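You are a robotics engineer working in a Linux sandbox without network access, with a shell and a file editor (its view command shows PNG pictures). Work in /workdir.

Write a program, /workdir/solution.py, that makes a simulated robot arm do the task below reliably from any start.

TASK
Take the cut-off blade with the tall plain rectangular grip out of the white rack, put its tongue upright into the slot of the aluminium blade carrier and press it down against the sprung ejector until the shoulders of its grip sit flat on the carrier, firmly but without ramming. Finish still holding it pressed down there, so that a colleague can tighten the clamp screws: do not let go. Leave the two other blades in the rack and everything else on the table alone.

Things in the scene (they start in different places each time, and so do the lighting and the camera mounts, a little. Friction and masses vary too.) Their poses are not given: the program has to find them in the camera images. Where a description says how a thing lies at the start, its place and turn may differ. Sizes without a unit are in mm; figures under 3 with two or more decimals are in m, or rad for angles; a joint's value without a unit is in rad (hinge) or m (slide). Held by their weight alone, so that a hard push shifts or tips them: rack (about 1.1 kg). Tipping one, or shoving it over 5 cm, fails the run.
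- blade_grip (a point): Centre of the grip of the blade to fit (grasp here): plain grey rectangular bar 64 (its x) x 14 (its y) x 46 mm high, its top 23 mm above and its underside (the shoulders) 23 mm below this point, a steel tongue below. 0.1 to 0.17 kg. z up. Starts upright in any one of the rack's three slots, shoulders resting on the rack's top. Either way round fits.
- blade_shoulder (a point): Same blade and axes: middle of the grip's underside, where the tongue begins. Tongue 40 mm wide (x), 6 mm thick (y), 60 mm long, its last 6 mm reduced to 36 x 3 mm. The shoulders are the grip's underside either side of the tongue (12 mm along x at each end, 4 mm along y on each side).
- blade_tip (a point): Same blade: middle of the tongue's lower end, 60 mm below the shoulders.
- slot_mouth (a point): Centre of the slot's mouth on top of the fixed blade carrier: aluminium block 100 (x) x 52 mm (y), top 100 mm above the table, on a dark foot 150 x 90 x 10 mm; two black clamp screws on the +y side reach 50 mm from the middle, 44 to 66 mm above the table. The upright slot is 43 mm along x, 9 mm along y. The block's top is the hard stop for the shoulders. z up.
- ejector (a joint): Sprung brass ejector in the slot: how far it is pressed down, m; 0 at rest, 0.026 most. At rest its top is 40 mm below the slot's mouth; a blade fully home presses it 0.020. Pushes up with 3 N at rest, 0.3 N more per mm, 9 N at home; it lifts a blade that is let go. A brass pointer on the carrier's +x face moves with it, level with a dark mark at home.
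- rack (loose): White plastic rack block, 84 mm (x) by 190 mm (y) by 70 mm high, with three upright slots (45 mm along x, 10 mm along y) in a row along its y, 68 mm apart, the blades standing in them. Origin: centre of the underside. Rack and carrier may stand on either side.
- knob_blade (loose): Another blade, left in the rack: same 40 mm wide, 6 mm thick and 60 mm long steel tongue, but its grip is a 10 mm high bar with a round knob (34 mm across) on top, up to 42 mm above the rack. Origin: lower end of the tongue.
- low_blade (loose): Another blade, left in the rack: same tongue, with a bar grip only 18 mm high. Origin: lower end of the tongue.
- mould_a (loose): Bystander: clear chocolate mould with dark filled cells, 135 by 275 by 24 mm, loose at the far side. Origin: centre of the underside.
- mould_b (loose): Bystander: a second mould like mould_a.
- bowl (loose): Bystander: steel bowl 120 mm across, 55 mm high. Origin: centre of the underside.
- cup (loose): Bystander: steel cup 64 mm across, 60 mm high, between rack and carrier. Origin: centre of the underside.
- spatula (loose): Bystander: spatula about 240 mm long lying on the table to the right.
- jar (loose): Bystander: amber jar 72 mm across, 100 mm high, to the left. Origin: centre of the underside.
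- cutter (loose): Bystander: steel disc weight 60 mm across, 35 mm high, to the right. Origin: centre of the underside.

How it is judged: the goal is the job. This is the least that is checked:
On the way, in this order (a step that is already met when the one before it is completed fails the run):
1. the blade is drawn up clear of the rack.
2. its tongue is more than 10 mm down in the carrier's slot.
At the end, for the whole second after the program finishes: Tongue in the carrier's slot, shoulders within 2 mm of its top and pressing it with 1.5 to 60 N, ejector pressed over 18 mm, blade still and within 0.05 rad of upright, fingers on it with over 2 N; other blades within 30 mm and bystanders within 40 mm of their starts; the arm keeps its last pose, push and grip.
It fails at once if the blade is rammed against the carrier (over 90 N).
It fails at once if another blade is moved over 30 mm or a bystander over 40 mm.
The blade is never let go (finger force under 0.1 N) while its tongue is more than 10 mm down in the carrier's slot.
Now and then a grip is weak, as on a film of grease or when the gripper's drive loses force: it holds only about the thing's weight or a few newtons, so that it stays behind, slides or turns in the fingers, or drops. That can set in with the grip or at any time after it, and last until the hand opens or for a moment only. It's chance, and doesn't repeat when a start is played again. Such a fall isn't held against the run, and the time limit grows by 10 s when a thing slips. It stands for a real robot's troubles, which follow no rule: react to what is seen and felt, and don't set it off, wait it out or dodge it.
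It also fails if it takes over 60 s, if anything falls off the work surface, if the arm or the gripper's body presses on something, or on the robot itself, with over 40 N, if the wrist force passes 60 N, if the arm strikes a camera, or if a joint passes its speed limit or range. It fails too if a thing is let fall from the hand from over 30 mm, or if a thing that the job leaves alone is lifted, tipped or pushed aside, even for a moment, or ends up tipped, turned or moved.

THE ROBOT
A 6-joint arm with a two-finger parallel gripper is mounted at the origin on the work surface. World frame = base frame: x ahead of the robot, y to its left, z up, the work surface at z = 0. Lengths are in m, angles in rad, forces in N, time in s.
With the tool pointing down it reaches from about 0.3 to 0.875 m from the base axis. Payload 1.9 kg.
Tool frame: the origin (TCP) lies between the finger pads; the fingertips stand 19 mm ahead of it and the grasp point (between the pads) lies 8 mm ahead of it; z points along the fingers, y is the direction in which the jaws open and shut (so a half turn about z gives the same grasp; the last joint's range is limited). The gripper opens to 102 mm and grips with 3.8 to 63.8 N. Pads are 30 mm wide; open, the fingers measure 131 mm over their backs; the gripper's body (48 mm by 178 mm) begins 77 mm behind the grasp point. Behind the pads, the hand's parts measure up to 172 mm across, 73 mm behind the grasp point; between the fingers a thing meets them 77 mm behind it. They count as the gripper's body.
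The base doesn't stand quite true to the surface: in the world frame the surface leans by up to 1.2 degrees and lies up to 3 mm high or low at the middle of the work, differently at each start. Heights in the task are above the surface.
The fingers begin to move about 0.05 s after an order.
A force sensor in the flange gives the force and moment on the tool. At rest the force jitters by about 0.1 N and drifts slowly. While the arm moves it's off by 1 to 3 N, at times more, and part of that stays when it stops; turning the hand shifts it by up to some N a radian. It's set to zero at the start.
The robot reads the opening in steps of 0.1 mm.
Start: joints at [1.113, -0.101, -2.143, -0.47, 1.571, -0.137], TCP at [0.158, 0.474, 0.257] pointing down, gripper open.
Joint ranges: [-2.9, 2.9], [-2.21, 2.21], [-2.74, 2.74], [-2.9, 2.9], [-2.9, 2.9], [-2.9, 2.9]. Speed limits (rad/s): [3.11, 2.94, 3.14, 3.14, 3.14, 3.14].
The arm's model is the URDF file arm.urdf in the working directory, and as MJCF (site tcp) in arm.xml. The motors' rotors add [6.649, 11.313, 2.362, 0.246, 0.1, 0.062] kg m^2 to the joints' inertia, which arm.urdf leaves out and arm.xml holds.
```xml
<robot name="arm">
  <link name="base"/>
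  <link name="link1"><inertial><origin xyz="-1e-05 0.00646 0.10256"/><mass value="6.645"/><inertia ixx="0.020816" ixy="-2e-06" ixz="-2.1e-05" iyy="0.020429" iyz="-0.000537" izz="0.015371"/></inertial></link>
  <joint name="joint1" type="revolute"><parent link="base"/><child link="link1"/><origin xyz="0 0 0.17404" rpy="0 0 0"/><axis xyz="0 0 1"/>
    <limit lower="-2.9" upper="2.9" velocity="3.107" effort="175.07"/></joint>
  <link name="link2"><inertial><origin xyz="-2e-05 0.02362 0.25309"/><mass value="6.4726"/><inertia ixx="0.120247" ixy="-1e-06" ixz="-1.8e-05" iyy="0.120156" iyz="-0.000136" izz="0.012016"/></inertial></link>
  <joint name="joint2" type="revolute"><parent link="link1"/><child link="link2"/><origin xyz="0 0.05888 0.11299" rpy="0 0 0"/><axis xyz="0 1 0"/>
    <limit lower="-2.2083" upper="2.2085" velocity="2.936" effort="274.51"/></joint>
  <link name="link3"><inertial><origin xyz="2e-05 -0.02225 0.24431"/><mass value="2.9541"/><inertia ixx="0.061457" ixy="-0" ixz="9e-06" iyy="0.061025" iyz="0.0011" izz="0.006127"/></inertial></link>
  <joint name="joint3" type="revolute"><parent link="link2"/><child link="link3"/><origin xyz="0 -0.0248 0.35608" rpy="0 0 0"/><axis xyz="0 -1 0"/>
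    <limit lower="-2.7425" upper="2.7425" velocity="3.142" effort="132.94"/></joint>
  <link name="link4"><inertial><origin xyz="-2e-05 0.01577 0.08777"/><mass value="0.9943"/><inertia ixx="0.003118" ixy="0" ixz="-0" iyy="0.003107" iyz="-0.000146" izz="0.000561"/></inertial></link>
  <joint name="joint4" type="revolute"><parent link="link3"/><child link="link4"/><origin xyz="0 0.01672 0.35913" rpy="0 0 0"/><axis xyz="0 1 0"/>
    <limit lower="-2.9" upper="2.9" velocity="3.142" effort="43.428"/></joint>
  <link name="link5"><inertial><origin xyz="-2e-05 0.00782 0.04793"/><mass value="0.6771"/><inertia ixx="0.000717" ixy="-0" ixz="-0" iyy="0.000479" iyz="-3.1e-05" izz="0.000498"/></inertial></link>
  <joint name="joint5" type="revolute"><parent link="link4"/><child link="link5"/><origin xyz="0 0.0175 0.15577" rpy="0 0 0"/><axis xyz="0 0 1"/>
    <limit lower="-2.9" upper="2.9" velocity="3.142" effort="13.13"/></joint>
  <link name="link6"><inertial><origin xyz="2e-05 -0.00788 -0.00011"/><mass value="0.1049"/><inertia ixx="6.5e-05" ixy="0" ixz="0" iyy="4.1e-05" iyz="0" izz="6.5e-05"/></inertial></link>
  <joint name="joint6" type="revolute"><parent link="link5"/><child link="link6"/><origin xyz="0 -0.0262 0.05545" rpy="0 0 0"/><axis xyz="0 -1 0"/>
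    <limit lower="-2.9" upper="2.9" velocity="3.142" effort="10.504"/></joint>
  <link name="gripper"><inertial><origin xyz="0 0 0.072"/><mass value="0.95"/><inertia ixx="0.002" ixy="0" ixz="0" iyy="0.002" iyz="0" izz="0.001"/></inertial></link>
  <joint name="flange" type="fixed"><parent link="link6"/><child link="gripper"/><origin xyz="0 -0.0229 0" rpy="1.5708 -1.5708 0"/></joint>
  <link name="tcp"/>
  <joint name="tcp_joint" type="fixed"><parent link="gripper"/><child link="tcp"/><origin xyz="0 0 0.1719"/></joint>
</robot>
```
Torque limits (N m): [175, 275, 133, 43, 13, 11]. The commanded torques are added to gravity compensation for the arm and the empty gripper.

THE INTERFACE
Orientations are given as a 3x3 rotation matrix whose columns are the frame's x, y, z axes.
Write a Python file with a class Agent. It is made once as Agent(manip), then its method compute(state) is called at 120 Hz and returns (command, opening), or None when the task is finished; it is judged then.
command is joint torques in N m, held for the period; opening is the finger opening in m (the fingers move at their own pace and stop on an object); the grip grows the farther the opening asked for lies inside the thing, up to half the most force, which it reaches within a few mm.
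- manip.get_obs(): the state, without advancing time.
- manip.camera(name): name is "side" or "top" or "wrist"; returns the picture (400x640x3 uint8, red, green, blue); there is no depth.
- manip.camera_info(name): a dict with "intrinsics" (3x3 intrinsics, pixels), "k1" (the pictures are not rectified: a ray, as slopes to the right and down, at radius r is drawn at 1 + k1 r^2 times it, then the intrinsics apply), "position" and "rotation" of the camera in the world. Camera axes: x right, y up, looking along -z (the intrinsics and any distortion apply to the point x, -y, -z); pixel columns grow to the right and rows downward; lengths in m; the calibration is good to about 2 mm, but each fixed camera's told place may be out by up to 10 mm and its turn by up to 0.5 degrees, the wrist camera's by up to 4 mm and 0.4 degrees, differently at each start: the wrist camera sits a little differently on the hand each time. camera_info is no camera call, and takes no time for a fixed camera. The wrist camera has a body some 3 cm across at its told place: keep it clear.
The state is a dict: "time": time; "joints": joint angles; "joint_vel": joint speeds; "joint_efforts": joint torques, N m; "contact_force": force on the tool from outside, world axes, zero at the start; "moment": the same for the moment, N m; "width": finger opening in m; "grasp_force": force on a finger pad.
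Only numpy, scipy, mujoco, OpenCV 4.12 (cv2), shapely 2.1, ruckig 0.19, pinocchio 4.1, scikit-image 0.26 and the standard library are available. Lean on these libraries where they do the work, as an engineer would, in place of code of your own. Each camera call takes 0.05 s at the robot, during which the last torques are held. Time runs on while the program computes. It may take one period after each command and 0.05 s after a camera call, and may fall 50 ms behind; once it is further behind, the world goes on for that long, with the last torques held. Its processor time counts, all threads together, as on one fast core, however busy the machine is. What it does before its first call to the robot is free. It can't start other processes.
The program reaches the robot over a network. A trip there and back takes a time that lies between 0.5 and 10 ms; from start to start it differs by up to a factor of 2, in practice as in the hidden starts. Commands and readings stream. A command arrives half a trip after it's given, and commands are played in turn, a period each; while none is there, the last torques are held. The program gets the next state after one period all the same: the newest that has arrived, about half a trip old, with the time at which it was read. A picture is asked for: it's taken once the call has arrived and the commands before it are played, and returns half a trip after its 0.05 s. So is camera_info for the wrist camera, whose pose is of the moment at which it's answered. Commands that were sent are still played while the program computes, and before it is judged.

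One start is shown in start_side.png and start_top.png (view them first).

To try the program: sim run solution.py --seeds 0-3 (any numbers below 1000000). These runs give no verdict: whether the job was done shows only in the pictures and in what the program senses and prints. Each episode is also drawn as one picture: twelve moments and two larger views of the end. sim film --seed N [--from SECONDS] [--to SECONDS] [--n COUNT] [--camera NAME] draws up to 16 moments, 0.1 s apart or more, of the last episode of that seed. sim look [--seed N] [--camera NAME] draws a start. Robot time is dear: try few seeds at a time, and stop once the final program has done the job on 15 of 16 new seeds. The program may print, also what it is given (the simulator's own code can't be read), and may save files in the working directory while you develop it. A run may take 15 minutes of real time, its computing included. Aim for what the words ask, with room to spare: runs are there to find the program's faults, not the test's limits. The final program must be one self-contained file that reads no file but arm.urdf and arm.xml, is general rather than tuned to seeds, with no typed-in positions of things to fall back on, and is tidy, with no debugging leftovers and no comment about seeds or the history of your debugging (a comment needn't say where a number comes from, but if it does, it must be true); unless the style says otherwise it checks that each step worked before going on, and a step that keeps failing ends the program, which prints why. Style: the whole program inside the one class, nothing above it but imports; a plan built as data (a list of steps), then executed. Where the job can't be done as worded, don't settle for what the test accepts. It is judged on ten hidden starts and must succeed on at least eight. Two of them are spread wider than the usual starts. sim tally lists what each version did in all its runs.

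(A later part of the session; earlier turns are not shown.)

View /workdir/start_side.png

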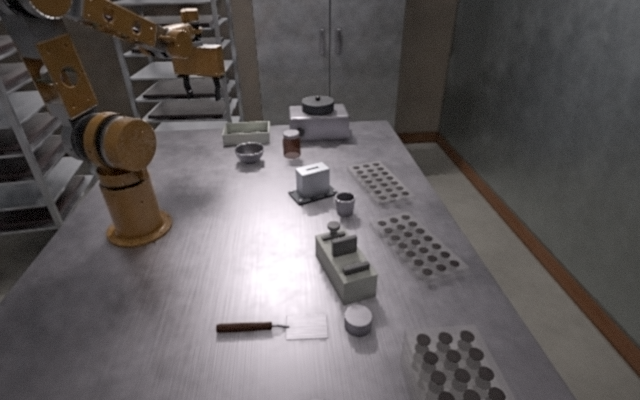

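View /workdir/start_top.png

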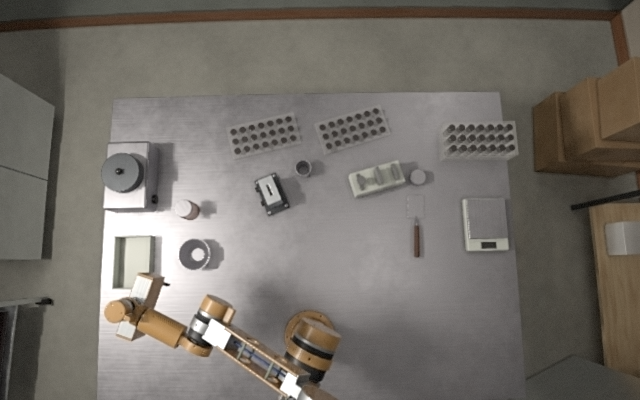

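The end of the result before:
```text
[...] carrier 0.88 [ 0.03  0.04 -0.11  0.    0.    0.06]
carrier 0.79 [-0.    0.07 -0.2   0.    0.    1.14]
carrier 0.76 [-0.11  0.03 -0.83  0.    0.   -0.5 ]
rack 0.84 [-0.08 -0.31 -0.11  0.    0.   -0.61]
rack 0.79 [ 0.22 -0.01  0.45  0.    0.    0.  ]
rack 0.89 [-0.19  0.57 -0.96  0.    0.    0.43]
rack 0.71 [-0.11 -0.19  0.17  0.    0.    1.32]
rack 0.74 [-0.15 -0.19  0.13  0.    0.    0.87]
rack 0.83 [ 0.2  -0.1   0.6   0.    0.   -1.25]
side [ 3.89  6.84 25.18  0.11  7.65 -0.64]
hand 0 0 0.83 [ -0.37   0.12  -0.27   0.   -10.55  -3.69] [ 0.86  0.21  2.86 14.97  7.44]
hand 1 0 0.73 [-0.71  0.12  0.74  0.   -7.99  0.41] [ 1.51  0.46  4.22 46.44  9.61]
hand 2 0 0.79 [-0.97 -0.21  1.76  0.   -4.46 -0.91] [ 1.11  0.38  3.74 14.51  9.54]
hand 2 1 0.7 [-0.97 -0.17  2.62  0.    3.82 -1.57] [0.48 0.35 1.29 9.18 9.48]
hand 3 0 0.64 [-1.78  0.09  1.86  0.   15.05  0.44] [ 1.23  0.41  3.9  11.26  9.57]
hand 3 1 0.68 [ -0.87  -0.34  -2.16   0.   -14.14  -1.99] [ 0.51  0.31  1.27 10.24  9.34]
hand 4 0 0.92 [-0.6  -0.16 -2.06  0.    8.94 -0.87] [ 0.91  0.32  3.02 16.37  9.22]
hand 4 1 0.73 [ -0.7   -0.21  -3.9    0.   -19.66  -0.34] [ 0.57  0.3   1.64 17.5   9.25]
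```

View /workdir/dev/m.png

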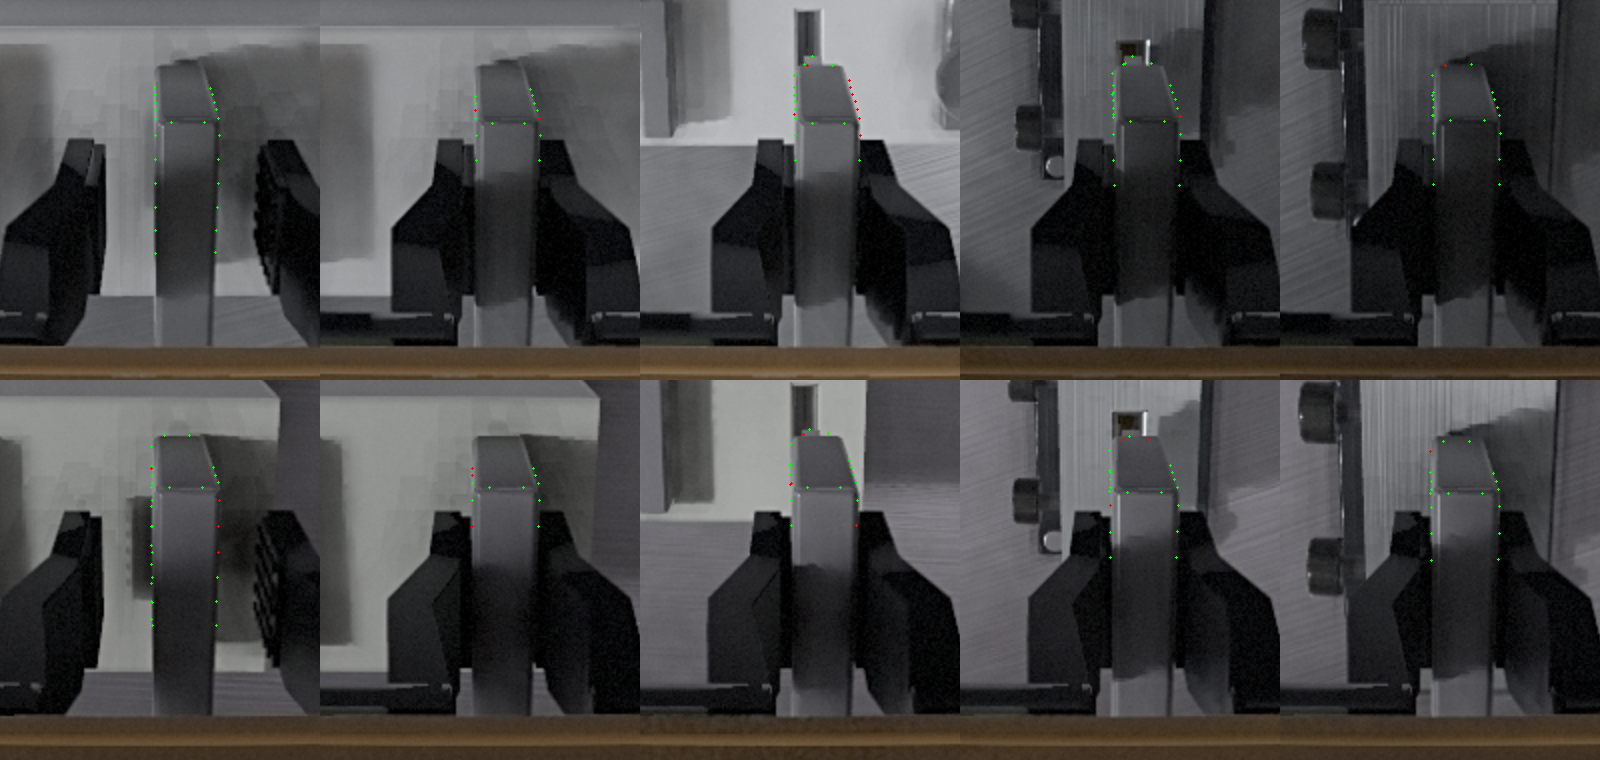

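```bash
cd /workdir; cat > solution.py <<'E'
import itertools
from types import SimpleNamespace

import cv2
import mujoco
import numpy as np
from scipy.optimize import approx_fprime


class Agent:
    """Moves the tall blade from the rack into the carrier and holds it pressed home.

    The top camera says roughly where rack and carrier stand. Their edges are then fitted in several wrist
    pictures, together with the lean of the table and the camera's seat on the hand. The blade goes in under
    force control. If it slips in the fingers it is set back in the rack and gripped anew.

    Steps are generators that yield once per control period and raise Failure when their check is not met.
    Poses are 4x4 matrices; lengths are in m.
    """

    class Failure(Exception):
        """A step did not do what it should."""

    # Arm
    DT = 1 / 120
    BANDWIDTH = 22.0
    SPEED_LIMIT = np.array([3.11, 2.94, 3.14, 3.14, 3.14, 3.14])
    DRY_FRICTION = np.array([2.2, 2.4, 1.6, 0.65, 0.16, 0.15])
    VISCOUS_FRICTION = np.array([2.3, 2.3, 1.2, 0.25, 0.15, 0.1])

    # Hand
    WIDE, NARROW, SHUT = 0.102, 0.040, 0.0
    GRASP_POINT = 0.008     # ahead of the TCP
    GRASP_HEIGHT = 0.025    # grasp point above the blade's shoulders
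    FIRM_GRIP = 20.0        # N on a pad

    # Job
    PRESS = 21.0            # N: 9 for the ejector, the rest on the shoulders
    TOUCH = 3.0             # N
    CARRY_HEIGHT = 0.205    # shoulders above the table: the tip clears everything even if the blade slides
    ENTERED = 0.046         # shoulders above a slot once the full section of the tongue is in it
    TRIES = 4

    # Things, as boxes (centre, half sizes) in their own frames. A blade's origin is the middle of its shoulders.
    TOP = {"rack": 0.070, "carrier": 0.100}
    TONGUE = 0.060
    SLOTS = (-0.068, 0.0, 0.068)
    BLADES = ("blade", "low", "knob")
    BOXES = {
        "rack": [((0, 0, 0.035), (0.042, 0.095, 0.035))],
        "carrier": [((0, 0, 0.055), (0.050, 0.026, 0.045)), ((0, 0, 0.005), (0.075, 0.045, 0.005))],
        "blade": [((0, 0, 0.023), (0.032, 0.007, 0.023)), ((0, 0, -0.027), (0.020, 0.003, 0.027))],
        "low": [((0, 0, 0.009), (0.032, 0.007, 0.009))],
        "knob": [((0, 0, 0.005), (0.032, 0.007, 0.005))],
    }
    # Level rectangles for the rough search: height, half sizes, centres along y, weight.
    OUTLINES = {
        "rack": [(0.070, 0.042, 0.095, (0,), 0.7), (0.088, 0.032, 0.007, SLOTS, 0.3)],
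        "carrier": [(0.100, 0.050, 0.026, (0,), 0.4), (0.010, 0.075, 0.045, (0,), 0.4),
                    (0.100, 0.0215, 0.005, (0,), 0.2)],
    }
    WORK_CENTRE, WORK_EXTENT = (0.55, 0.0), (0.27, 0.48)
    GOOD_FIT = 0.55         # share of a thing's visible edges that must be found in the pictures

    # ------------------------------------------------------------------ plan

    def __init__(self, manip):
        cv2.setNumThreads(1)
        self.manip = manip
        self.model = mujoco.MjModel.from_xml_path("arm.xml")
        self.model.opt.gravity[:] = 0
        self.data = mujoco.MjData(self.model)

        self.edges = {name: self.edge_samples(name) for name in self.BOXES}
        self.frames = {}
        self.add_frame("surface", None, (*self.WORK_CENTRE, 0, 0, 0, 0), (0, 0, 0.003, 0.012, 0.012, 0))
        self.add_frame("wrist", None, np.zeros(6), [0.003] * 3 + [0.005] * 3)
        self.add_frame("top", None, np.zeros(6), np.zeros(6))
        self.guesses, self.views = {}, {}
        self.mount = self.home_slot = self.first_grip = self.held = self.tare = None
        self.slip = np.zeros(6)

        self.state = manip.get_obs()
        self.q, self.qd, self.integral = np.array(self.state["joints"]), np.zeros(6), np.zeros(6)
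        self.target = self.tool()
        self.opening = self.WIDE
        self.force = np.zeros(3)
        self.job = self.execute(self.make_plan())

    def make_plan(self):
        """Each step names the step that follows it and the one to go to if it fails."""
        rows = [
            # name              action                arguments     then               otherwise
            ("survey",          self.survey,          (),           "locate carrier",  "survey"),
            ("locate carrier",  self.locate,          ("carrier",), "locate rack",     "locate carrier"),
            ("locate rack",     self.locate,          ("rack",),    "choose blade",    "locate rack"),
            ("choose blade",    self.choose_blade,    (),           "grasp",           "locate rack"),
            ("grasp",           self.grasp,           (),           "draw",            "let go"),
            ("draw",            self.draw,            (),           "carry",           "set down"),
            ("carry",           self.carry,           (),           "enter carrier",   "take back"),
            ("enter carrier",   self.enter,           ("carrier",), "press",           "withdraw"),
            ("press",           self.press,           (),           None,              "withdraw"),
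            # After a slip
            ("withdraw",        self.withdraw,        (),           "take back",       "withdraw"),
            ("take back",       self.take_back,       (),           "enter rack",      "let go"),
            ("enter rack",      self.enter,           ("rack",),    "set down",        "take back"),
            ("set down",        self.set_down,        (),           "let go",          "take back"),
            ("let go",          self.let_go,          (),           "find again",      "take back"),
            ("find again",      self.find_again,      (),           "grasp",           "find again"),
        ]
        return [SimpleNamespace(**dict(zip(("name", "action", "arguments", "then", "otherwise"), row)), failures=0)
                for row in rows]

    def execute(self, plan):
        steps = {step.name: step for step in plan}
        step = plan[0]
        while step:
            try:
                yield from step.action(*step.arguments)
                step = steps.get(step.then)
            except self.Failure as reason:
                step.failures += 1
                print(f"{self.state['time']:.1f} s, '{step.name}' failed: {reason}")
                if step.failures == self.TRIES:
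                    print(f"Giving up: '{step.name}' has failed {self.TRIES} times.")
                    return
                step = steps[step.otherwise]
        print(f"{self.state['time']:.1f} s, done: the blade is home and held down.")

    def compute(self, state):
        self.state = state
        self.force += 0.3 * (state["contact_force"] - self.force)
        try:
            next(self.job)
        except StopIteration:
            return None
        return self.servo(), self.opening

    def require(self, condition, reason):
        if not condition:
            raise self.Failure(reason)

    # ------------------------------------------------------------------ steps: finding things

    def survey(self):
        """List the likeliest places of carrier and rack in the top picture."""
        yield from self.look("wrist", settle=0)
        view = yield from self.look("top", settle=0)
        for name in self.TOP:
            self.guesses[name] = self.search(view, name, self.WORK_CENTRE, self.WORK_EXTENT, 0.003,
                                             np.radians(np.arange(-90, 90, 5)), count=self.TRIES)
            yield

    def locate(self, name):
        """Look at the next guess from three sides and fit the thing's edges."""
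        guesses = self.guesses[name]
        x, y, yaw = guesses[0]
        guesses.append(guesses.pop(0))
        if np.cos(yaw) * x + np.sin(yaw) * y < 0:
            yaw -= np.sign(yaw) * np.pi
        distance = 0.23 if name == "carrier" else 0.27
        turn = np.copysign(0.8, np.arctan2(self.target[1, 0], self.target[0, 0]) - yaw)
        views = []
        for extra, tilt in ((turn, 0), (0, 0.25), (-turn, 0)):
            yield from self.move(self.viewpoint((x, y, 0.095), yaw + extra, tilt, distance))
            views.append((yield from self.look("wrist")))

        self.views[name] = views
        known = [other for other in self.TOP if other in self.views]
        for view in views[1::-1] + views[2:]:
            found = self.search(view, name, (x, y), (0.04, 0.04), 0.002, yaw + np.radians(np.arange(-10, 11, 2)))[0]
            self.add_frame(name, "surface", (*(found[:2] - self.WORK_CENTRE), 0, 0, 0, found[2]),
                           (0.02, 0.02, 0, 0, 0, 0.2))
            self.fit([name, "surface", "wrist"], self.sightings(known), (10, 7, 4, 3), known)
            support = self.fit([name], self.sightings([name]), (2,), known)
            print("DBG", name, np.round([x, y, yaw], 3), found.round(3), round(support, 2))
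            yield
            if support > self.GOOD_FIT:
                return
        del self.views[name]
        for frame in (self.frames["surface"], self.frames["wrist"]):
            frame.value = frame.prior.copy()
        raise self.Failure(f"no {name} near x = {x:.2f}, y = {y:.2f}")

    def choose_blade(self):
        """Try each blade's shape in each slot and keep the arrangement that fits best."""
        support = {}
        for name, slot in itertools.product(self.BLADES, self.SLOTS):
            self.views[name] = self.views["rack"]
            self.stand_in_rack(name, slot)
            support[name, slot] = self.fit([name], self.sightings([name]), (4, 2), ["rack", name])
            yield
        ranked = sorted((sum(support[pair] for pair in zip(self.BLADES, slots)), slots)
                        for slots in itertools.permutations(self.SLOTS))
        best, slots = ranked[-1]
        rival = max(total for total, other in ranked if other[0] != slots[0])
        print("DBG", np.round(list(support.values()), 2), round(best - rival, 2))
        if best - rival < 0.12:
            self.guesses["rack"].insert(0, self.guesses["rack"].pop())
            raise self.Failure("cannot tell the blades apart")
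        for name, slot in zip(self.BLADES, slots):
            self.stand_in_rack(name, slot)
        self.home_slot = slots[0]
        things = [*self.TOP, *self.BLADES]
        self.fit(things + ["surface", "wrist"], self.sightings(things), (3, 2, 2), things)
        yield

    def find_again(self):
        """Look whether the blade stands in its slot, and just where."""
        slot = self.socket("rack")
        yaw = np.arctan2(slot[1, 0], slot[0, 0])
        views = []
        for extra, tilt in ((0.6, 0), (0, 0.25)):
            yield from self.move(self.viewpoint(slot[:3, 3], yaw + extra, tilt, 0.28))
            views.append((yield from self.look("wrist")))
        self.stand_in_rack("blade", self.home_slot)
        things = ["rack", *self.BLADES]
        self.fit(["rack"], [(view, "rack") for view in views], (8, 4, 2), things)
        support = self.fit(["blade"], [(view, "blade") for view in views], (5, 3, 2), things)
        print("DBG again", round(support, 2), self.frames["blade"].value.round(4))
        self.require(support > 0.45, "the blade is not in the rack")

    # ------------------------------------------------------------------ steps: handling the blade

    def grasp(self):
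        blade = self.facing_out(self.pose("blade"))
        self.slip = np.zeros(6)
        self.held = self.in_hand(self.slip)
        self.opening = self.NARROW
        yield from self.move(self.holding(blade, 0.045))
        yield from self.move(self.holding(blade, 0), 0.15)
        yield from self.wait(0.1)
        self.opening = self.SHUT
        view = yield from self.look("wrist", settle=0.4)
        self.require(self.has_blade(), "the fingers did not close on the blade's grip")
        self.require(self.state["grasp_force"] > self.FIRM_GRIP, "the grip is weak")
        self.first_grip, support = self.fit_grip(view, np.zeros(6), (0.002, 0.001, 0.001, 0, 0.005, 0))
        print("DBG grip", (self.first_grip * 1e3).round(1), round(support, 2))

    def draw(self):
        """Lift the blade part of the way, so that the slot still catches it if it does not follow."""
        yield from self.rise(0.035, 0.1)
        yield from self.check_grip()

    def carry(self):
        yield from self.move(self.holding(self.above("rack"), 0), 0.2)
        yield from self.move(self.holding(self.above("carrier"), 0), 0.35)
        yield from self.check_grip()

    def enter(self, name):
        """Bring the tongue into a slot, trying a little to each side if it lands on the rim."""
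        for shift in ((0, 0), (1, 0), (-1, 0), (0, 1), (0, -1), (1, 1), (-1, 1), (1, -1), (-1, -1), (2, 0), (-2, 0)):
            socket = self.socket(name) @ self.transform((0.002 * shift[0], 0.002 * shift[1], 0))
            yield from self.move(self.holding(socket, self.TONGUE + (0.006 if name == "carrier" else 0.010)), 0.2)
            yield from self.wait(0.15)
            self.tare = self.force.copy()
            landed = yield from self.descend(socket, self.ENTERED, 0.015, self.TOUCH)
            print("DBG enter", name, shift, landed, round(self.height(socket), 4), (self.force - self.tare).round(1))
            if not landed:
                yield from self.check_grip(firm=name == "carrier")
                return
            yield from self.rise(self.TONGUE + 0.008 - self.height(socket), 0.1)
        raise self.Failure(f"the tongue does not find the {name}'s slot")

    def press(self):
        """Push the ejector down until the shoulders meet the carrier, and settle on the holding force."""
        socket = self.socket("carrier")
        for floor, speed in ((0.009, 0.035), (-0.003, 0.008), (-0.009, 0.008)):
            if (yield from self.descend(socket, floor, speed, 0.75 * self.PRESS)):
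                break
            self.require(self.state["grasp_force"] > self.FIRM_GRIP, "the grip is weak")
            self.require(floor > 0 or self.load(socket) > 6, "the ejector pushes the blade through the fingers")
        for _ in range(round(0.8 / self.DT)):
            self.require(self.height(socket) > -0.011, "the blade does not come to a stop")
            self.nudge(socket, np.clip(0.0006 * (self.PRESS - self.load(socket)), -0.008, 0.008))
            yield
        height = self.height(socket)
        slip = yield from self.measure_slip()
        print("DBG press", round(height * 1e3, 1), (self.force - self.tare).round(1))
        self.require(abs(self.load(socket) - self.PRESS) < 5, "the pressing force does not hold")
        self.require(self.state["grasp_force"] > self.FIRM_GRIP, "the grip is weak")
        self.require(height < 0.006, f"the blade sticks {height * 1000:.0f} mm above home")
        self.require(abs(slip[4]) < 0.04, "the blade has turned in the fingers")

    def withdraw(self):
        """Draw the blade out of the carrier in short stages, never so far that the fingers slide off it."""
        socket = self.socket("carrier")
        if not self.has_blade():
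            return
        if self.slip[2] > 0.015 and self.height(socket) < self.TONGUE:
            yield from self.descend(socket, self.height(socket) - self.slip[2], 0.02, self.TOUCH)
        yield from self.measure_slip()
        while self.has_blade() and self.height(socket) < self.TONGUE + 0.005:
            self.require(self.slip[2] < 0.020, "the blade stays behind in the carrier")
            yield from self.rise(0.026 - max(self.slip[2], 0), 0.04)
            yield from self.measure_slip()

    def take_back(self):
        self.require(self.has_blade(), "the blade has left the hand")
        nominal = self.above("rack") @ np.linalg.inv(self.in_hand(np.zeros(6)))
        yield from self.rise(nominal[2, 3] - self.target[2, 3], 0.08)
        yield from self.move(nominal, 0.25)
        yield from self.measure_slip()
        self.require(self.has_blade(), "the blade has left the hand")

    def set_down(self):
        """Lower the blade in the rack's slot until its shoulders rest."""
        if self.has_blade():
            socket = self.socket("rack")
            self.tare = self.force.copy()
            if not (yield from self.descend(socket, 0.008, 0.035, 2 * self.TOUCH)):
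                yield from self.descend(socket, -0.004, 0.012, 2 * self.TOUCH)
            print("DBG set", round(self.height(socket), 4), (self.force - self.tare).round(1))
            self.require(self.height(socket) < 0.015, "the blade sticks in the rack")

    def let_go(self):
        self.opening = self.NARROW
        yield from self.wait(0.3)
        yield from self.rise(max(0.165 - self.target[2, 3], 0), 0.2)
        self.opening = self.WIDE

    # ------------------------------------------------------------------ the blade in the hand

    def has_blade(self):
        return 0.010 < self.state["width"] < 0.018

    def in_hand(self, slip):
        """The blade's pose in the tool frame after a slip (shift and turn about the grasp point)."""
        return (self.transform((0, 0, self.GRASP_POINT)) @ self.transform(slip[:3], slip[3:])
                @ self.transform((0, 0, self.GRASP_HEIGHT), (np.pi, 0, 0)))

    def fit_grip(self, view, start, spread):
        self.add_frame("pads", "tool", (0, 0, self.GRASP_POINT, 0, 0, 0), np.zeros(6))
        self.add_frame("grip", "pads", start, spread)
        self.add_frame("blade", "grip", (0, 0, self.GRASP_HEIGHT, np.pi, 0, 0), np.zeros(6))
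        support = self.fit(["grip"], [(view, "blade")], (4, 3, 2), ["blade"])
        return self.frames["grip"].value, support

    def measure_slip(self):
        """See how the blade has moved in the fingers since they closed; small changes count as noise."""
        view = yield from self.look("wrist")
        if not self.has_blade():
            return self.slip
        spread = (0.0007, 0.0003, 0.008, 0, 0.08, 0)
        grip, support = self.fit_grip(view, self.first_grip + self.slip, spread)
        support += 0.06
        for drop, turn in itertools.product(np.arange(-0.024, 0.031, 0.006), (0, -0.12, 0.12)):
            yield
            other = self.fit_grip(view, self.first_grip + (0, 0, drop, 0, turn, 0), spread)
            if other[1] - 0.3 * abs(turn) > support:
                grip, support = other[0], other[1] - 0.3 * abs(turn)
        slip = (grip - self.first_grip) * (1, 0, 1, 0, 1, 0)
        print("DBG slip %.1f" % self.state["time"], (slip * 1e3).round(1), round(support, 2), self.state["grasp_force"])
        if self.differs(slip):
            self.slip, self.held = slip, self.in_hand(slip)
        return slip

    def differs(self, slip):
        change = np.abs(slip - self.slip)
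        return change[0] > 0.002 or change[2] > 0.0045 or change[4] > 0.04

    def check_grip(self, firm=True):
        before = self.slip
        yield from self.measure_slip()
        self.require(self.has_blade(), "the blade has left the hand")
        self.require(self.slip is before, f"the blade has slipped by {(self.slip - before)[2] * 1000:.0f} mm "
                                          f"and {(self.slip - before)[4]:.2f} rad")
        self.require(not firm or self.state["grasp_force"] > self.FIRM_GRIP, "the grip is weak")

    def socket(self, name):
        """Pose of the blade when it is fully down in the carrier, or in its own slot of the rack."""
        along = self.home_slot if name == "rack" else 0
        return self.facing_out(self.pose(name) @ self.transform((0, along, self.TOP[name])))

    def above(self, name):
        return self.socket(name) @ self.transform((0, 0, self.CARRY_HEIGHT - self.TOP[name]))

    def holding(self, socket, height):
        """Tool pose that holds the blade's shoulders at a height above a socket."""
        return socket @ self.transform((0, 0, height)) @ np.linalg.inv(self.held)

    def height(self, socket):
        return (np.linalg.inv(socket) @ self.target @ self.held)[2, 3]

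    def load(self, socket):
        return (self.force - self.tare) @ socket[:3, 2]

    def nudge(self, socket, speed):
        """One period of going down into a socket, giving way to side loads."""
        side = ((self.force - self.tare) @ socket[:3, :3])[:2]
        give = (0.0004 * (side - side.clip(-3, 3))).clip(-0.003, 0.003)
        self.target = self.transform(socket[:3, :3] @ np.r_[give, -speed] * self.DT) @ self.target

    def descend(self, socket, floor, speed, force):
        """Lower the blade until its shoulders are at `floor`; stop and return True if the load reaches `force`."""
        now = -self.kinematics(self.q)[1][2] @ self.qd
        while self.height(socket) > floor:
            if self.load(socket) > force:
                return True
            now += np.clip(speed - now, -0.3 * self.DT, 0.3 * self.DT)
            self.nudge(socket, now)
            yield
        return False

    # ------------------------------------------------------------------ motion

    @staticmethod
    def transform(position=(0, 0, 0), rotvec=(0, 0, 0)):
        T = np.eye(4)
        T[:3, :3], T[:3, 3] = cv2.Rodrigues(np.array(rotvec, float))[0], position
        return T

    @staticmethod
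    def rotvec(R):
        quaternion, vector = np.zeros(4), np.zeros(3)
        mujoco.mju_mat2Quat(quaternion, R.flatten())
        mujoco.mju_quat2Vel(vector, quaternion, 1)
        return vector

    @staticmethod
    def apply(T, points):
        return points @ T[:3, :3].T + T[:3, 3]

    def facing_out(self, T):
        """Of a pose and its half turn, the one whose x points away from the base: the last joint reaches it."""
        return T if T[:2, 0] @ T[:2, 3] > 0 else T @ self.transform(rotvec=(0, 0, np.pi))

    def kinematics(self, q):
        self.data.qpos[:] = q
        mujoco.mj_kinematics(self.model, self.data)
        mujoco.mj_comPos(self.model, self.data)
        T, J = np.eye(4), np.zeros((6, 6))
        T[:3, :3], T[:3, 3] = self.data.site_xmat[0].reshape(3, 3), self.data.site_xpos[0]
        mujoco.mj_jacSite(self.model, self.data, J[:3], J[3:], 0)
        return T, J

    def tool(self):
        return self.kinematics(self.state["joints"])[0]

    def inverse(self, q, goal, iterations=2):
        for _ in range(iterations):
            T, J = self.kinematics(q)
            error = np.r_[goal[:3, 3] - T[:3, 3], self.rotvec(goal[:3, :3] @ T[:3, :3].T)]
            q = q + np.linalg.solve(J.T @ J + 1e-6 * np.eye(6), J.T @ error)
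        return q

    def servo(self):
        """Computed torque with an integral term and friction feed-forward. The readings are about a period old."""
        q = self.inverse(self.q, self.target)
        qd = (q - self.q) / self.DT
        qdd = ((qd - self.qd) / self.DT).clip(-15, 15)
        error = self.q - self.qd * self.DT - self.state["joints"]
        rate = self.qd - self.state["joint_vel"]
        self.q, self.qd = q, qd

        self.data.qpos[:], self.data.qvel[:] = self.state["joints"], qd
        mujoco.mj_forward(self.model, self.data)
        M, w = np.zeros((6, 6)), self.BANDWIDTH
        mujoco.mj_fullM(self.model, self.data, M)
        self.integral += 4 * w * w * self.DT * M @ error
        friction = self.DRY_FRICTION * np.tanh((qd + 4 * error) / 0.015) + self.VISCOUS_FRICTION * qd
        return M @ (qdd + w * w * error + 1.6 * w * rate) + self.data.qfrc_bias + self.integral + friction

    def wait(self, seconds):
        for _ in range(round(seconds / self.DT)):
            yield

    def path(self, start, goal):
        """Pose as a function of progress 0..1, sweeping round the base axis so as to keep clear of it."""
        polar = [np.array([np.hypot(*T[:2, 3]), np.arctan2(T[1, 3], T[0, 3]), T[2, 3]]) for T in (start, goal)]
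        first, last = (self.transform(rotvec=(0, 0, -p[1]))[:3, :3] @ T[:3, :3] for p, T in zip(polar, (start, goal)))
        turn = self.rotvec(last @ first.T)

        def at(progress):
            radius, bearing, height = polar[0] + progress * (polar[1] - polar[0])
            T = self.transform((radius, 0, height), progress * turn)
            T[:3, :3] = T[:3, :3] @ first
            return self.transform(rotvec=(0, 0, bearing)) @ T
        return at

    def move(self, goal, speed=0.45):
        """Minimum-jerk move, checked for reach beforehand and timed to stay well inside the speed limits."""
        at, pieces = self.path(self.target, goal), 10
        joints = [self.q]
        for i in range(pieces):
            joints.append(self.inverse(joints[-1], at((i + 1) / pieces), 4))
        self.require(np.allclose(self.kinematics(joints[-1])[0], goal, atol=1e-3)
                     and (np.abs(joints) < self.model.jnt_range[:, 1] - 0.04).all(), "out of the arm's reach")
        sweep = pieces * np.abs(np.diff(joints, axis=0)).max(0)
        duration = max(np.linalg.norm(goal[:3, 3] - self.target[:3, 3]) / speed + 0.3,
                       (1.875 * sweep / (0.7 * self.SPEED_LIMIT)).max(), np.sqrt(0.7 * sweep.max()))
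        for s in np.linspace(0, 1, int(duration / self.DT) + 1)[1:]:
            self.target = at(s ** 3 * (10 - 15 * s + 6 * s * s))
            yield

    def rise(self, distance, speed):
        yield from self.move(self.transform(distance * self.pose("surface")[:3, 2]) @ self.target, speed)

    # ------------------------------------------------------------------ cameras

    def look(self, camera, settle=0.15):
        yield from self.wait(settle)
        image, info = self.manip.camera(camera), self.manip.camera_info(camera)
        self.state = self.manip.get_obs()
        view = self.make_view(camera, image, info, self.tool(), self.state["width"])
        if camera == "wrist":
            self.mount = np.linalg.inv(view.tool) @ view.told
        yield
        return view

    def make_view(self, camera, image, info, tool, width):
        told = self.transform(info["position"])
        told[:3, :3] = info["rotation"]
        return SimpleNamespace(camera=camera, image=np.log(image.astype(np.float32) + 12), told=told,
                               K=np.array(info["intrinsics"]), k1=info["k1"], tool=tool, width=width)

    def viewpoint(self, point, yaw, tilt, distance):
        """Tool pose that shows a point to the wrist camera, clear of the fingers."""
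        T = self.transform(rotvec=(0, 0, yaw)) @ self.transform(rotvec=(np.pi, 0, 0)) @ self.transform(rotvec=(0, -tilt, 0))
        T[:3, 3] = point - self.apply(T @ self.mount, distance * np.array([0, 0.12, -1]))
        return T

    def eye(self, view):
        return view.told @ self.pose(view.camera)

    def project(self, view, points):
        eye = self.eye(view)
        ray = (points - eye[:3, 3]) @ eye[:3, :3]
        slope = ray[..., :2] * (1, -1) / -ray[..., 2:]
        r2 = np.minimum((slope ** 2).sum(-1, keepdims=True), 2.0)
        return slope * (1 + view.k1 * r2) * np.diag(view.K)[:2] + view.K[:2, 2]

    # ------------------------------------------------------------------ scene model

    def add_frame(self, name, parent, value, spread):
        """A pose to estimate (shift, rotation vector) in its parent. `spread` is its prior doubt; 0 fixes a part."""
        value = np.array(value, float)
        self.frames[name] = SimpleNamespace(parent=parent, value=value, prior=value.copy(), spread=np.array(spread, float))

    def pose(self, name, tool=None):
        if name is None:
            return np.eye(4)
        if name == "tool":
            return tool
        frame = self.frames[name]
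        return self.pose(frame.parent, tool) @ self.transform(frame.value[:3], frame.value[3:])

    def stand_in_rack(self, name, slot):
        self.add_frame(name, "rack", (0, slot, self.TOP["rack"], 0, 0, 0), (0.002, 0.0015, 0, 0, 0, 0.03))

    def sightings(self, names):
        return [(view, name) for name in names for view in self.views[name]]

    def edge_samples(self, name):
        """Points along a thing's edges, and the edges' directions there."""
        lines, ring = [], []
        for centre, half in self.BOXES[name]:
            corners = [np.add(centre, np.multiply(half, s)) for s in itertools.product((-1, 1), repeat=3)]
            lines += [(a, b) for a, b in itertools.combinations(corners, 2) if np.count_nonzero(a - b) == 1]
        if name == "carrier":       # the slot's mouth, with its bevel
            ring = [(x * 0.022, y * 0.0058, self.TOP[name]) for x, y in ((1, 1), (1, -1), (-1, -1), (-1, 1))]
        if name == "knob":          # the knob's rim
            ring = [(0.017 * np.cos(a), 0.017 * np.sin(a), 0.042) for a in np.arange(20) * np.pi / 10]
        lines += zip(np.array(ring), np.roll(ring, 1, 0))
        points, tangents = [], []
        for a, b in lines:
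            length = np.linalg.norm(b - a)
            count = max(4 if length > 0.012 else 1, round(length / 0.006))
            points += [a + (b - a) * (i + 0.5) / count for i in range(count)]
            tangents += [(b - a) / length] * count
        return np.array(points), np.array(tangents)

    def hidden(self, view, points, blockers):
        """Which points lie behind the hand or behind one of the things named."""
        hand = [((0, 0, -0.110), (0.027, 0.092, 0.046))]
        for s in (-1, 1):
            hand += [((0, s * (view.width / 2 + 0.009), 0.005), (0.016, 0.009, 0.015)),
                     ((0, s * (view.width / 2 + 0.025), -0.038), (0.019, 0.022, 0.029))]
        solids = [(view.tool, hand)] + [(self.pose(name, view.tool), self.BOXES[name]) for name in blockers]
        if "knob" in blockers:
            solids.append((self.pose("knob"), [((0, 0, 0.030), (0.012, 0.012, 0.012))]))
        blocked = np.zeros(len(points), bool)
        for T, boxes in solids:
            local = self.apply(np.linalg.inv(T), np.vstack([points, self.eye(view)[:3, 3]]))
            start, ray = local[:-1], local[-1] - local[:-1] + 1e-12
            for centre, half in boxes:
                half = np.array(half) - 0.0002
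                a, b = (centre - half - start) / ray, (centre + half - start) / ray
                blocked |= np.minimum(a, b).max(1).clip(0) < np.maximum(a, b).min(1).clip(None, 1)
        return blocked

    # ------------------------------------------------------------------ matching the model to pictures

    def search(self, view, name, centre, extent, cell, yaws, count=1):
        """Best (x, y, yaw) on a grid, by how well the picture's edges line up with the thing's level outlines."""
        margin = int(0.11 / cell)
        X, Y = np.meshgrid(*[c + cell * np.arange(-int(e / cell) - margin, int(e / cell) + margin + 1)
                             for c, e in zip(centre, extent)])
        fields = [self.edge_directions(view, X, Y, outline[0]) for outline in self.OUTLINES[name]]
        X, Y = X[margin:-margin, margin:-margin], Y[margin:-margin, margin:-margin]
        rows, columns = X.shape
        scores = np.zeros((len(yaws), rows, columns), np.float32)
        for score, yaw in zip(scores, yaws):
            turn = self.transform(rotvec=(0, 0, yaw))[:2, :2]
            for (_, hx, hy, centres, weight), (cosine, sine) in zip(self.OUTLINES[name], fields):
                facing_x = cosine * np.float32(np.cos(2 * yaw)) + sine * np.float32(np.sin(2 * yaw))
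                xs, ys = (np.linspace(-h, h, int(h / 0.004) + 2)[1:-1] for h in (hx, hy))
                ends = [(s * hx, c + y) for s in (-1, 1) for c in centres for y in ys]
                flanks = [(x, c + s * hy) for s in (-1, 1) for c in centres for x in xs]
                for sign, points in ((1, ends), (-1, flanks)):
                    cells = np.rint(np.array(points) @ turn.T / cell).astype(int) + margin
                    total = sum(facing_x[v:v + rows, u:u + columns] for u, v in cells)
                    score += sign * weight / (len(ends) + len(flanks)) * total
        best, found = scores.max(0), []
        for _ in range(count):
            i, j = np.unravel_index(best.argmax(), best.shape)
            found.append(np.array([X[i, j], Y[i, j], yaws[scores[:, i, j].argmax()]]))
            best[np.hypot(X - X[i, j], Y - Y[i, j]) < 0.06] = -1
        return found

    def edge_directions(self, view, X, Y, height):
        """Cosine and sine of twice the gradient's angle on a level plane, fading to zero where there is no edge."""
        image = cv2.GaussianBlur(view.image, (0, 0), 1.0) if view.camera == "wrist" else view.image
        pixels = self.project(view, np.dstack([X, Y, np.full_like(X, height)])).astype(np.float32)
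        plane = cv2.remap(image, pixels, None, cv2.INTER_LINEAR, borderMode=cv2.BORDER_REPLICATE)
        plane = cv2.GaussianBlur(plane, (0, 0), 0.8)
        plane += 2 * (plane - plane.mean(2, keepdims=True))
        gx, gy = cv2.Sobel(plane, -1, 1, 0) / 8, cv2.Sobel(plane, -1, 0, 1) / 8
        norm = (gx ** 2 + gy ** 2).mean(2) + 0.012 ** 2
        return (gx ** 2 - gy ** 2).mean(2) / norm, 2 * (gx * gy).mean(2) / norm

    def match_edges(self, view, name, reach, blockers):
        """For each visible edge point of a thing, the likeliest picture edge within `reach` pixels across it."""
        T = self.pose(name, view.tool)
        local, tangents = self.edges[name]
        points = self.apply(T, local)
        pixel = self.project(view, points)
        along = self.project(view, self.apply(T, local + 0.001 * tangents)) - pixel
        length = np.linalg.norm(along, axis=1)
        inside = ((pixel > 8) & (pixel < np.array(view.image.shape[1::-1]) - 8)).all(1)
        seen = inside & (length > 0.15 * length.max()) & ~self.hidden(view, points, blockers)
        if not seen.any():
            return None
        pixel, along = pixel[seen], along[seen] / length[seen, None]
        normal = along[:, ::-1] * (1, -1)

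        across = np.arange(-reach - 1.5, reach + 1.6, 0.5)
        grid = pixel[:, None] + across[:, None] * normal[:, None]
        profile = np.mean([cv2.remap(view.image, (grid + k * along[:, None]).astype(np.float32), None, cv2.INTER_LINEAR)
                           for k in (-3, -1.5, 0, 1.5, 3)], 0)
        step = profile[:, 4:] + profile[:, 3:-1] - profile[:, 1:-3] - profile[:, :-4]
        contrast, across = np.sqrt(step.mean(2) ** 2 + 6 * step.var(2)) / 2, across[2:-2]
        peak = (contrast[:, 1:-1] >= contrast[:, :-2]) & (contrast[:, 1:-1] > contrast[:, 2:])
        merit = peak * np.sqrt(contrast[:, 1:-1]) * np.exp(-0.7 * (across[1:-1] / reach) ** 2)
        best, row = merit.argmax(1) + 1, np.arange(len(pixel))
        left, middle, right = (contrast[row, best + k] for k in (-1, 0, 1))
        shift = across[best] + 0.25 * ((right - left) / (2 * middle - left - right + 1e-6)).clip(-1, 1)
        return SimpleNamespace(view=view, name=name, local=local[seen], normal=normal,
                               found=pixel + shift[:, None] * normal,
                               strength=peak.any(1) * middle ** 2 / (middle ** 2 + 0.05 ** 2))

    def fit(self, free, sightings, reaches, blockers):
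        """Adjust the `free` frames until model edges lie on picture edges; return the share of edges that do."""
        parts = [(self.frames[name], i) for name in free for i in np.flatnonzero(self.frames[name].spread)]
        x, prior, spread = np.array([(frame.value[i], frame.prior[i], frame.spread[i]) for frame, i in parts]).T

        def misfit(values):
            for (frame, i), value in zip(parts, values):
                frame.value[i] = value
            return np.concatenate([
                ((self.project(m.view, self.apply(self.pose(m.name, m.view.tool), m.local)) - m.found) * m.normal).sum(1)
                for m in matches])

        for reach in reaches:
            matches = [m for view, name in sightings if (m := self.match_edges(view, name, reach, blockers))]
            if not matches:
                return 0.0
            strength = np.concatenate([m.strength for m in matches])
            J, error, step = approx_fprime(x, misfit, 1e-6).reshape(-1, len(x)), misfit(x), np.zeros(len(x))
            for _ in range(6):
                weight = 0.5 * strength / (1 + ((error + J @ step) / (0.3 * reach)) ** 2)
                step = np.linalg.solve(J.T * weight @ J + np.diag(spread ** -2.0),
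                                       (prior - x) / spread ** 2 - J.T @ (weight * error))
            x = x + step
            error = misfit(x)
        return float(np.mean(strength * np.exp(-0.5 * (error / 1.2) ** 2)))
E
cat solution.py dev/wrap.py > dev/v.py; sim run dev/v.py --seeds 4-7
```

```text
seed 4: ran (20.64 s, 0.61 s of it while the program computed)
  peaks (forces smoothed over 0.04 s; joint_speed as a share of its limit): {'wrist_N': 22.32, 'joint_speed': 0.69}
  printed:
    DBG carrier [ 0.484  0.279 -0.349] [ 0.488  0.281 -0.349] 0.79
    DBG rack [ 0.664 -0.12  -0.262] [ 0.674 -0.118 -0.297] 0.85
    DBG [0.4  0.38 0.69 0.7  0.44 0.45 0.49 0.74 0.41] 0.54
    DBG grip [-0.8  0.   0.1  0.  -0.4  0. ] 0.76
    DBG slip 10.7 [ -0.1   0.    1.7   0.  -14.6   0. ] 0.9 31.869569420814514
    DBG slip 13.4 [ -0.1   0.    1.4   0.  -12.5   0. ] 0.91 31.869530081748962
    DBG enter carrier (0, 0) False 0.0459 [-0.1 -0.3  0.3]
    DBG slip 15.8 [ -0.1   0.    1.1   0.  -13.7   0. ] 0.88 31.869783997535706
    DBG slip 19.3 [ -0.   -0.    0.5   0.  -13.7   0. ] 0.86 31.87114119529724
    DBG press -1.0 [ 3.5 -0.3 18. ]
    19.3 s, done: the blade is home and held down.
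    /workdir/dev/r_174371.pkl
seed 5: ran (21.55 s, 0.57 s of it while the program computed)
  peaks (forces smoothed over 0.04 s; joint_speed as a share of its limit): {'wrist_N': 22.2, 'joint_speed': 0.69}
  printed:
    DBG carrier [ 0.595 -0.162 -0.436] [ 0.603 -0.166 -0.471] 0.84
    DBG rack [ 0.418  0.234 -0.175] [ 0.418  0.24  -0.14 ] 0.85
    DBG [0.41 0.53 0.75 0.48 0.69 0.5  0.62 0.53 0.48] 0.42
    DBG grip [-0.7 -0.1 -0.1  0.   0.3  0. ] 0.76
    DBG slip 11.5 [-0.1 -0.   0.1  0.   6.2  0. ] 0.76 31.84684932231903
    DBG slip 14.5 [-0.2  0.   0.   0.  19.6  0. ] 0.86 31.846595406532288
    DBG enter carrier (0, 0) False 0.0459 [ 1.5 -0.2 -0.1]
    DBG slip 17.0 [ 0.  -0.  -0.3  0.   8.3  0. ] 0.83 31.846688389778137
    DBG slip 20.2 [ 0.2 -0.  -1.4  0.  13.9  0. ] 0.92 31.859203577041626
    DBG press 0.8 [ 3.6 -2.1 22.1]
    20.2 s, done: the blade is home and held down.
    /workdir/dev/r_174386.pkl
seed 6: ran (20.51 s, 0.57 s of it while the program computed)
  peaks (forces smoothed over 0.04 s; joint_speed as a share of its limit): {'wrist_N': 22.1, 'joint_speed': 0.66}
  printed:
    DBG carrier [ 0.589  0.15  -0.175] [ 0.589  0.154 -0.175] 0.85
    DBG rack [ 0.616 -0.201 -0.087] [ 0.618 -0.195 -0.087] 0.76
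    DBG [0.42 0.78 0.42 0.49 0.59 0.69 0.74 0.4  0.52] 0.46
    DBG grip [-1.4  0.1  0.1  0.  -0.3  0. ] 0.76
    DBG slip 10.8 [-0.1  0.   1.2  0.   5.7  0. ] 0.68 31.89894139766693
    DBG slip 13.4 [-0.3 -0.   1.2  0.   0.4  0. ] 0.86 31.898873448371887
    DBG enter carrier (0, 0) False 0.0459 [0.2 0.8 0.8]
    DBG slip 15.8 [-0.3  0.   1.4  0.   3.   0. ] 0.79 31.89872682094574
    DBG slip 19.2 [-0.3  0.   1.3  0.  -1.8  0. ] 0.86 31.89878761768341
    DBG press 0.1 [ 3.5  0.3 19.7]
    19.2 s, done: the blade is home and held down.
    /workdir/dev/r_174372.pkl
seed 7: ran (21.97 s, 0.6 s of it while the program computed)
  peaks (forces smoothed over 0.04 s; joint_speed as a share of its limit): {'wrist_N': 22.17, 'joint_speed': 0.68}
  printed:
    DBG carrier [ 0.523 -0.252  0.349] [ 0.521 -0.25   0.314] 0.84
    DBG rack [ 0.538  0.273 -0.175] [ 0.536  0.287 -0.209] 0.83
    DBG [0.73 0.47 0.36 0.45 0.66 0.49 0.42 0.53 0.65] 0.47
    DBG grip [-1.1  0.  -0.   0.   0.6  0. ] 0.88
    DBG slip 11.8 [-0.   0.   0.8  0.   9.1  0. ] 0.9 31.881664395332336
    DBG slip 14.7 [-0.2 -0.   1.1  0.   3.3  0. ] 0.87 31.88077747821808
    DBG enter carrier (0, 0) False 0.0459 [ 0.4  0.7 -0.1]
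    DBG slip 17.2 [-0.2 -0.  -0.1  0.  21.3  0. ] 0.85 31.88154101371765
    DBG slip 20.7 [-0.1 -0.   0.5  0.  -3.9  0. ] 0.91 31.884085536003113
    DBG press -1.1 [ 2.8 -1.  19.4]
    20.7 s, done: the blade is home and held down.
    /workdir/dev/r_174379.pkl
seed 4 drawn, picture: /workdir/pics/film_13_4.png
seed 5 drawn, picture: /workdir/pics/film_13_5.png
seed 6 drawn, picture: /workdir/pics/film_13_6.png
seed 7 drawn, picture: /workdir/pics/film_13_7.png
4 run
```

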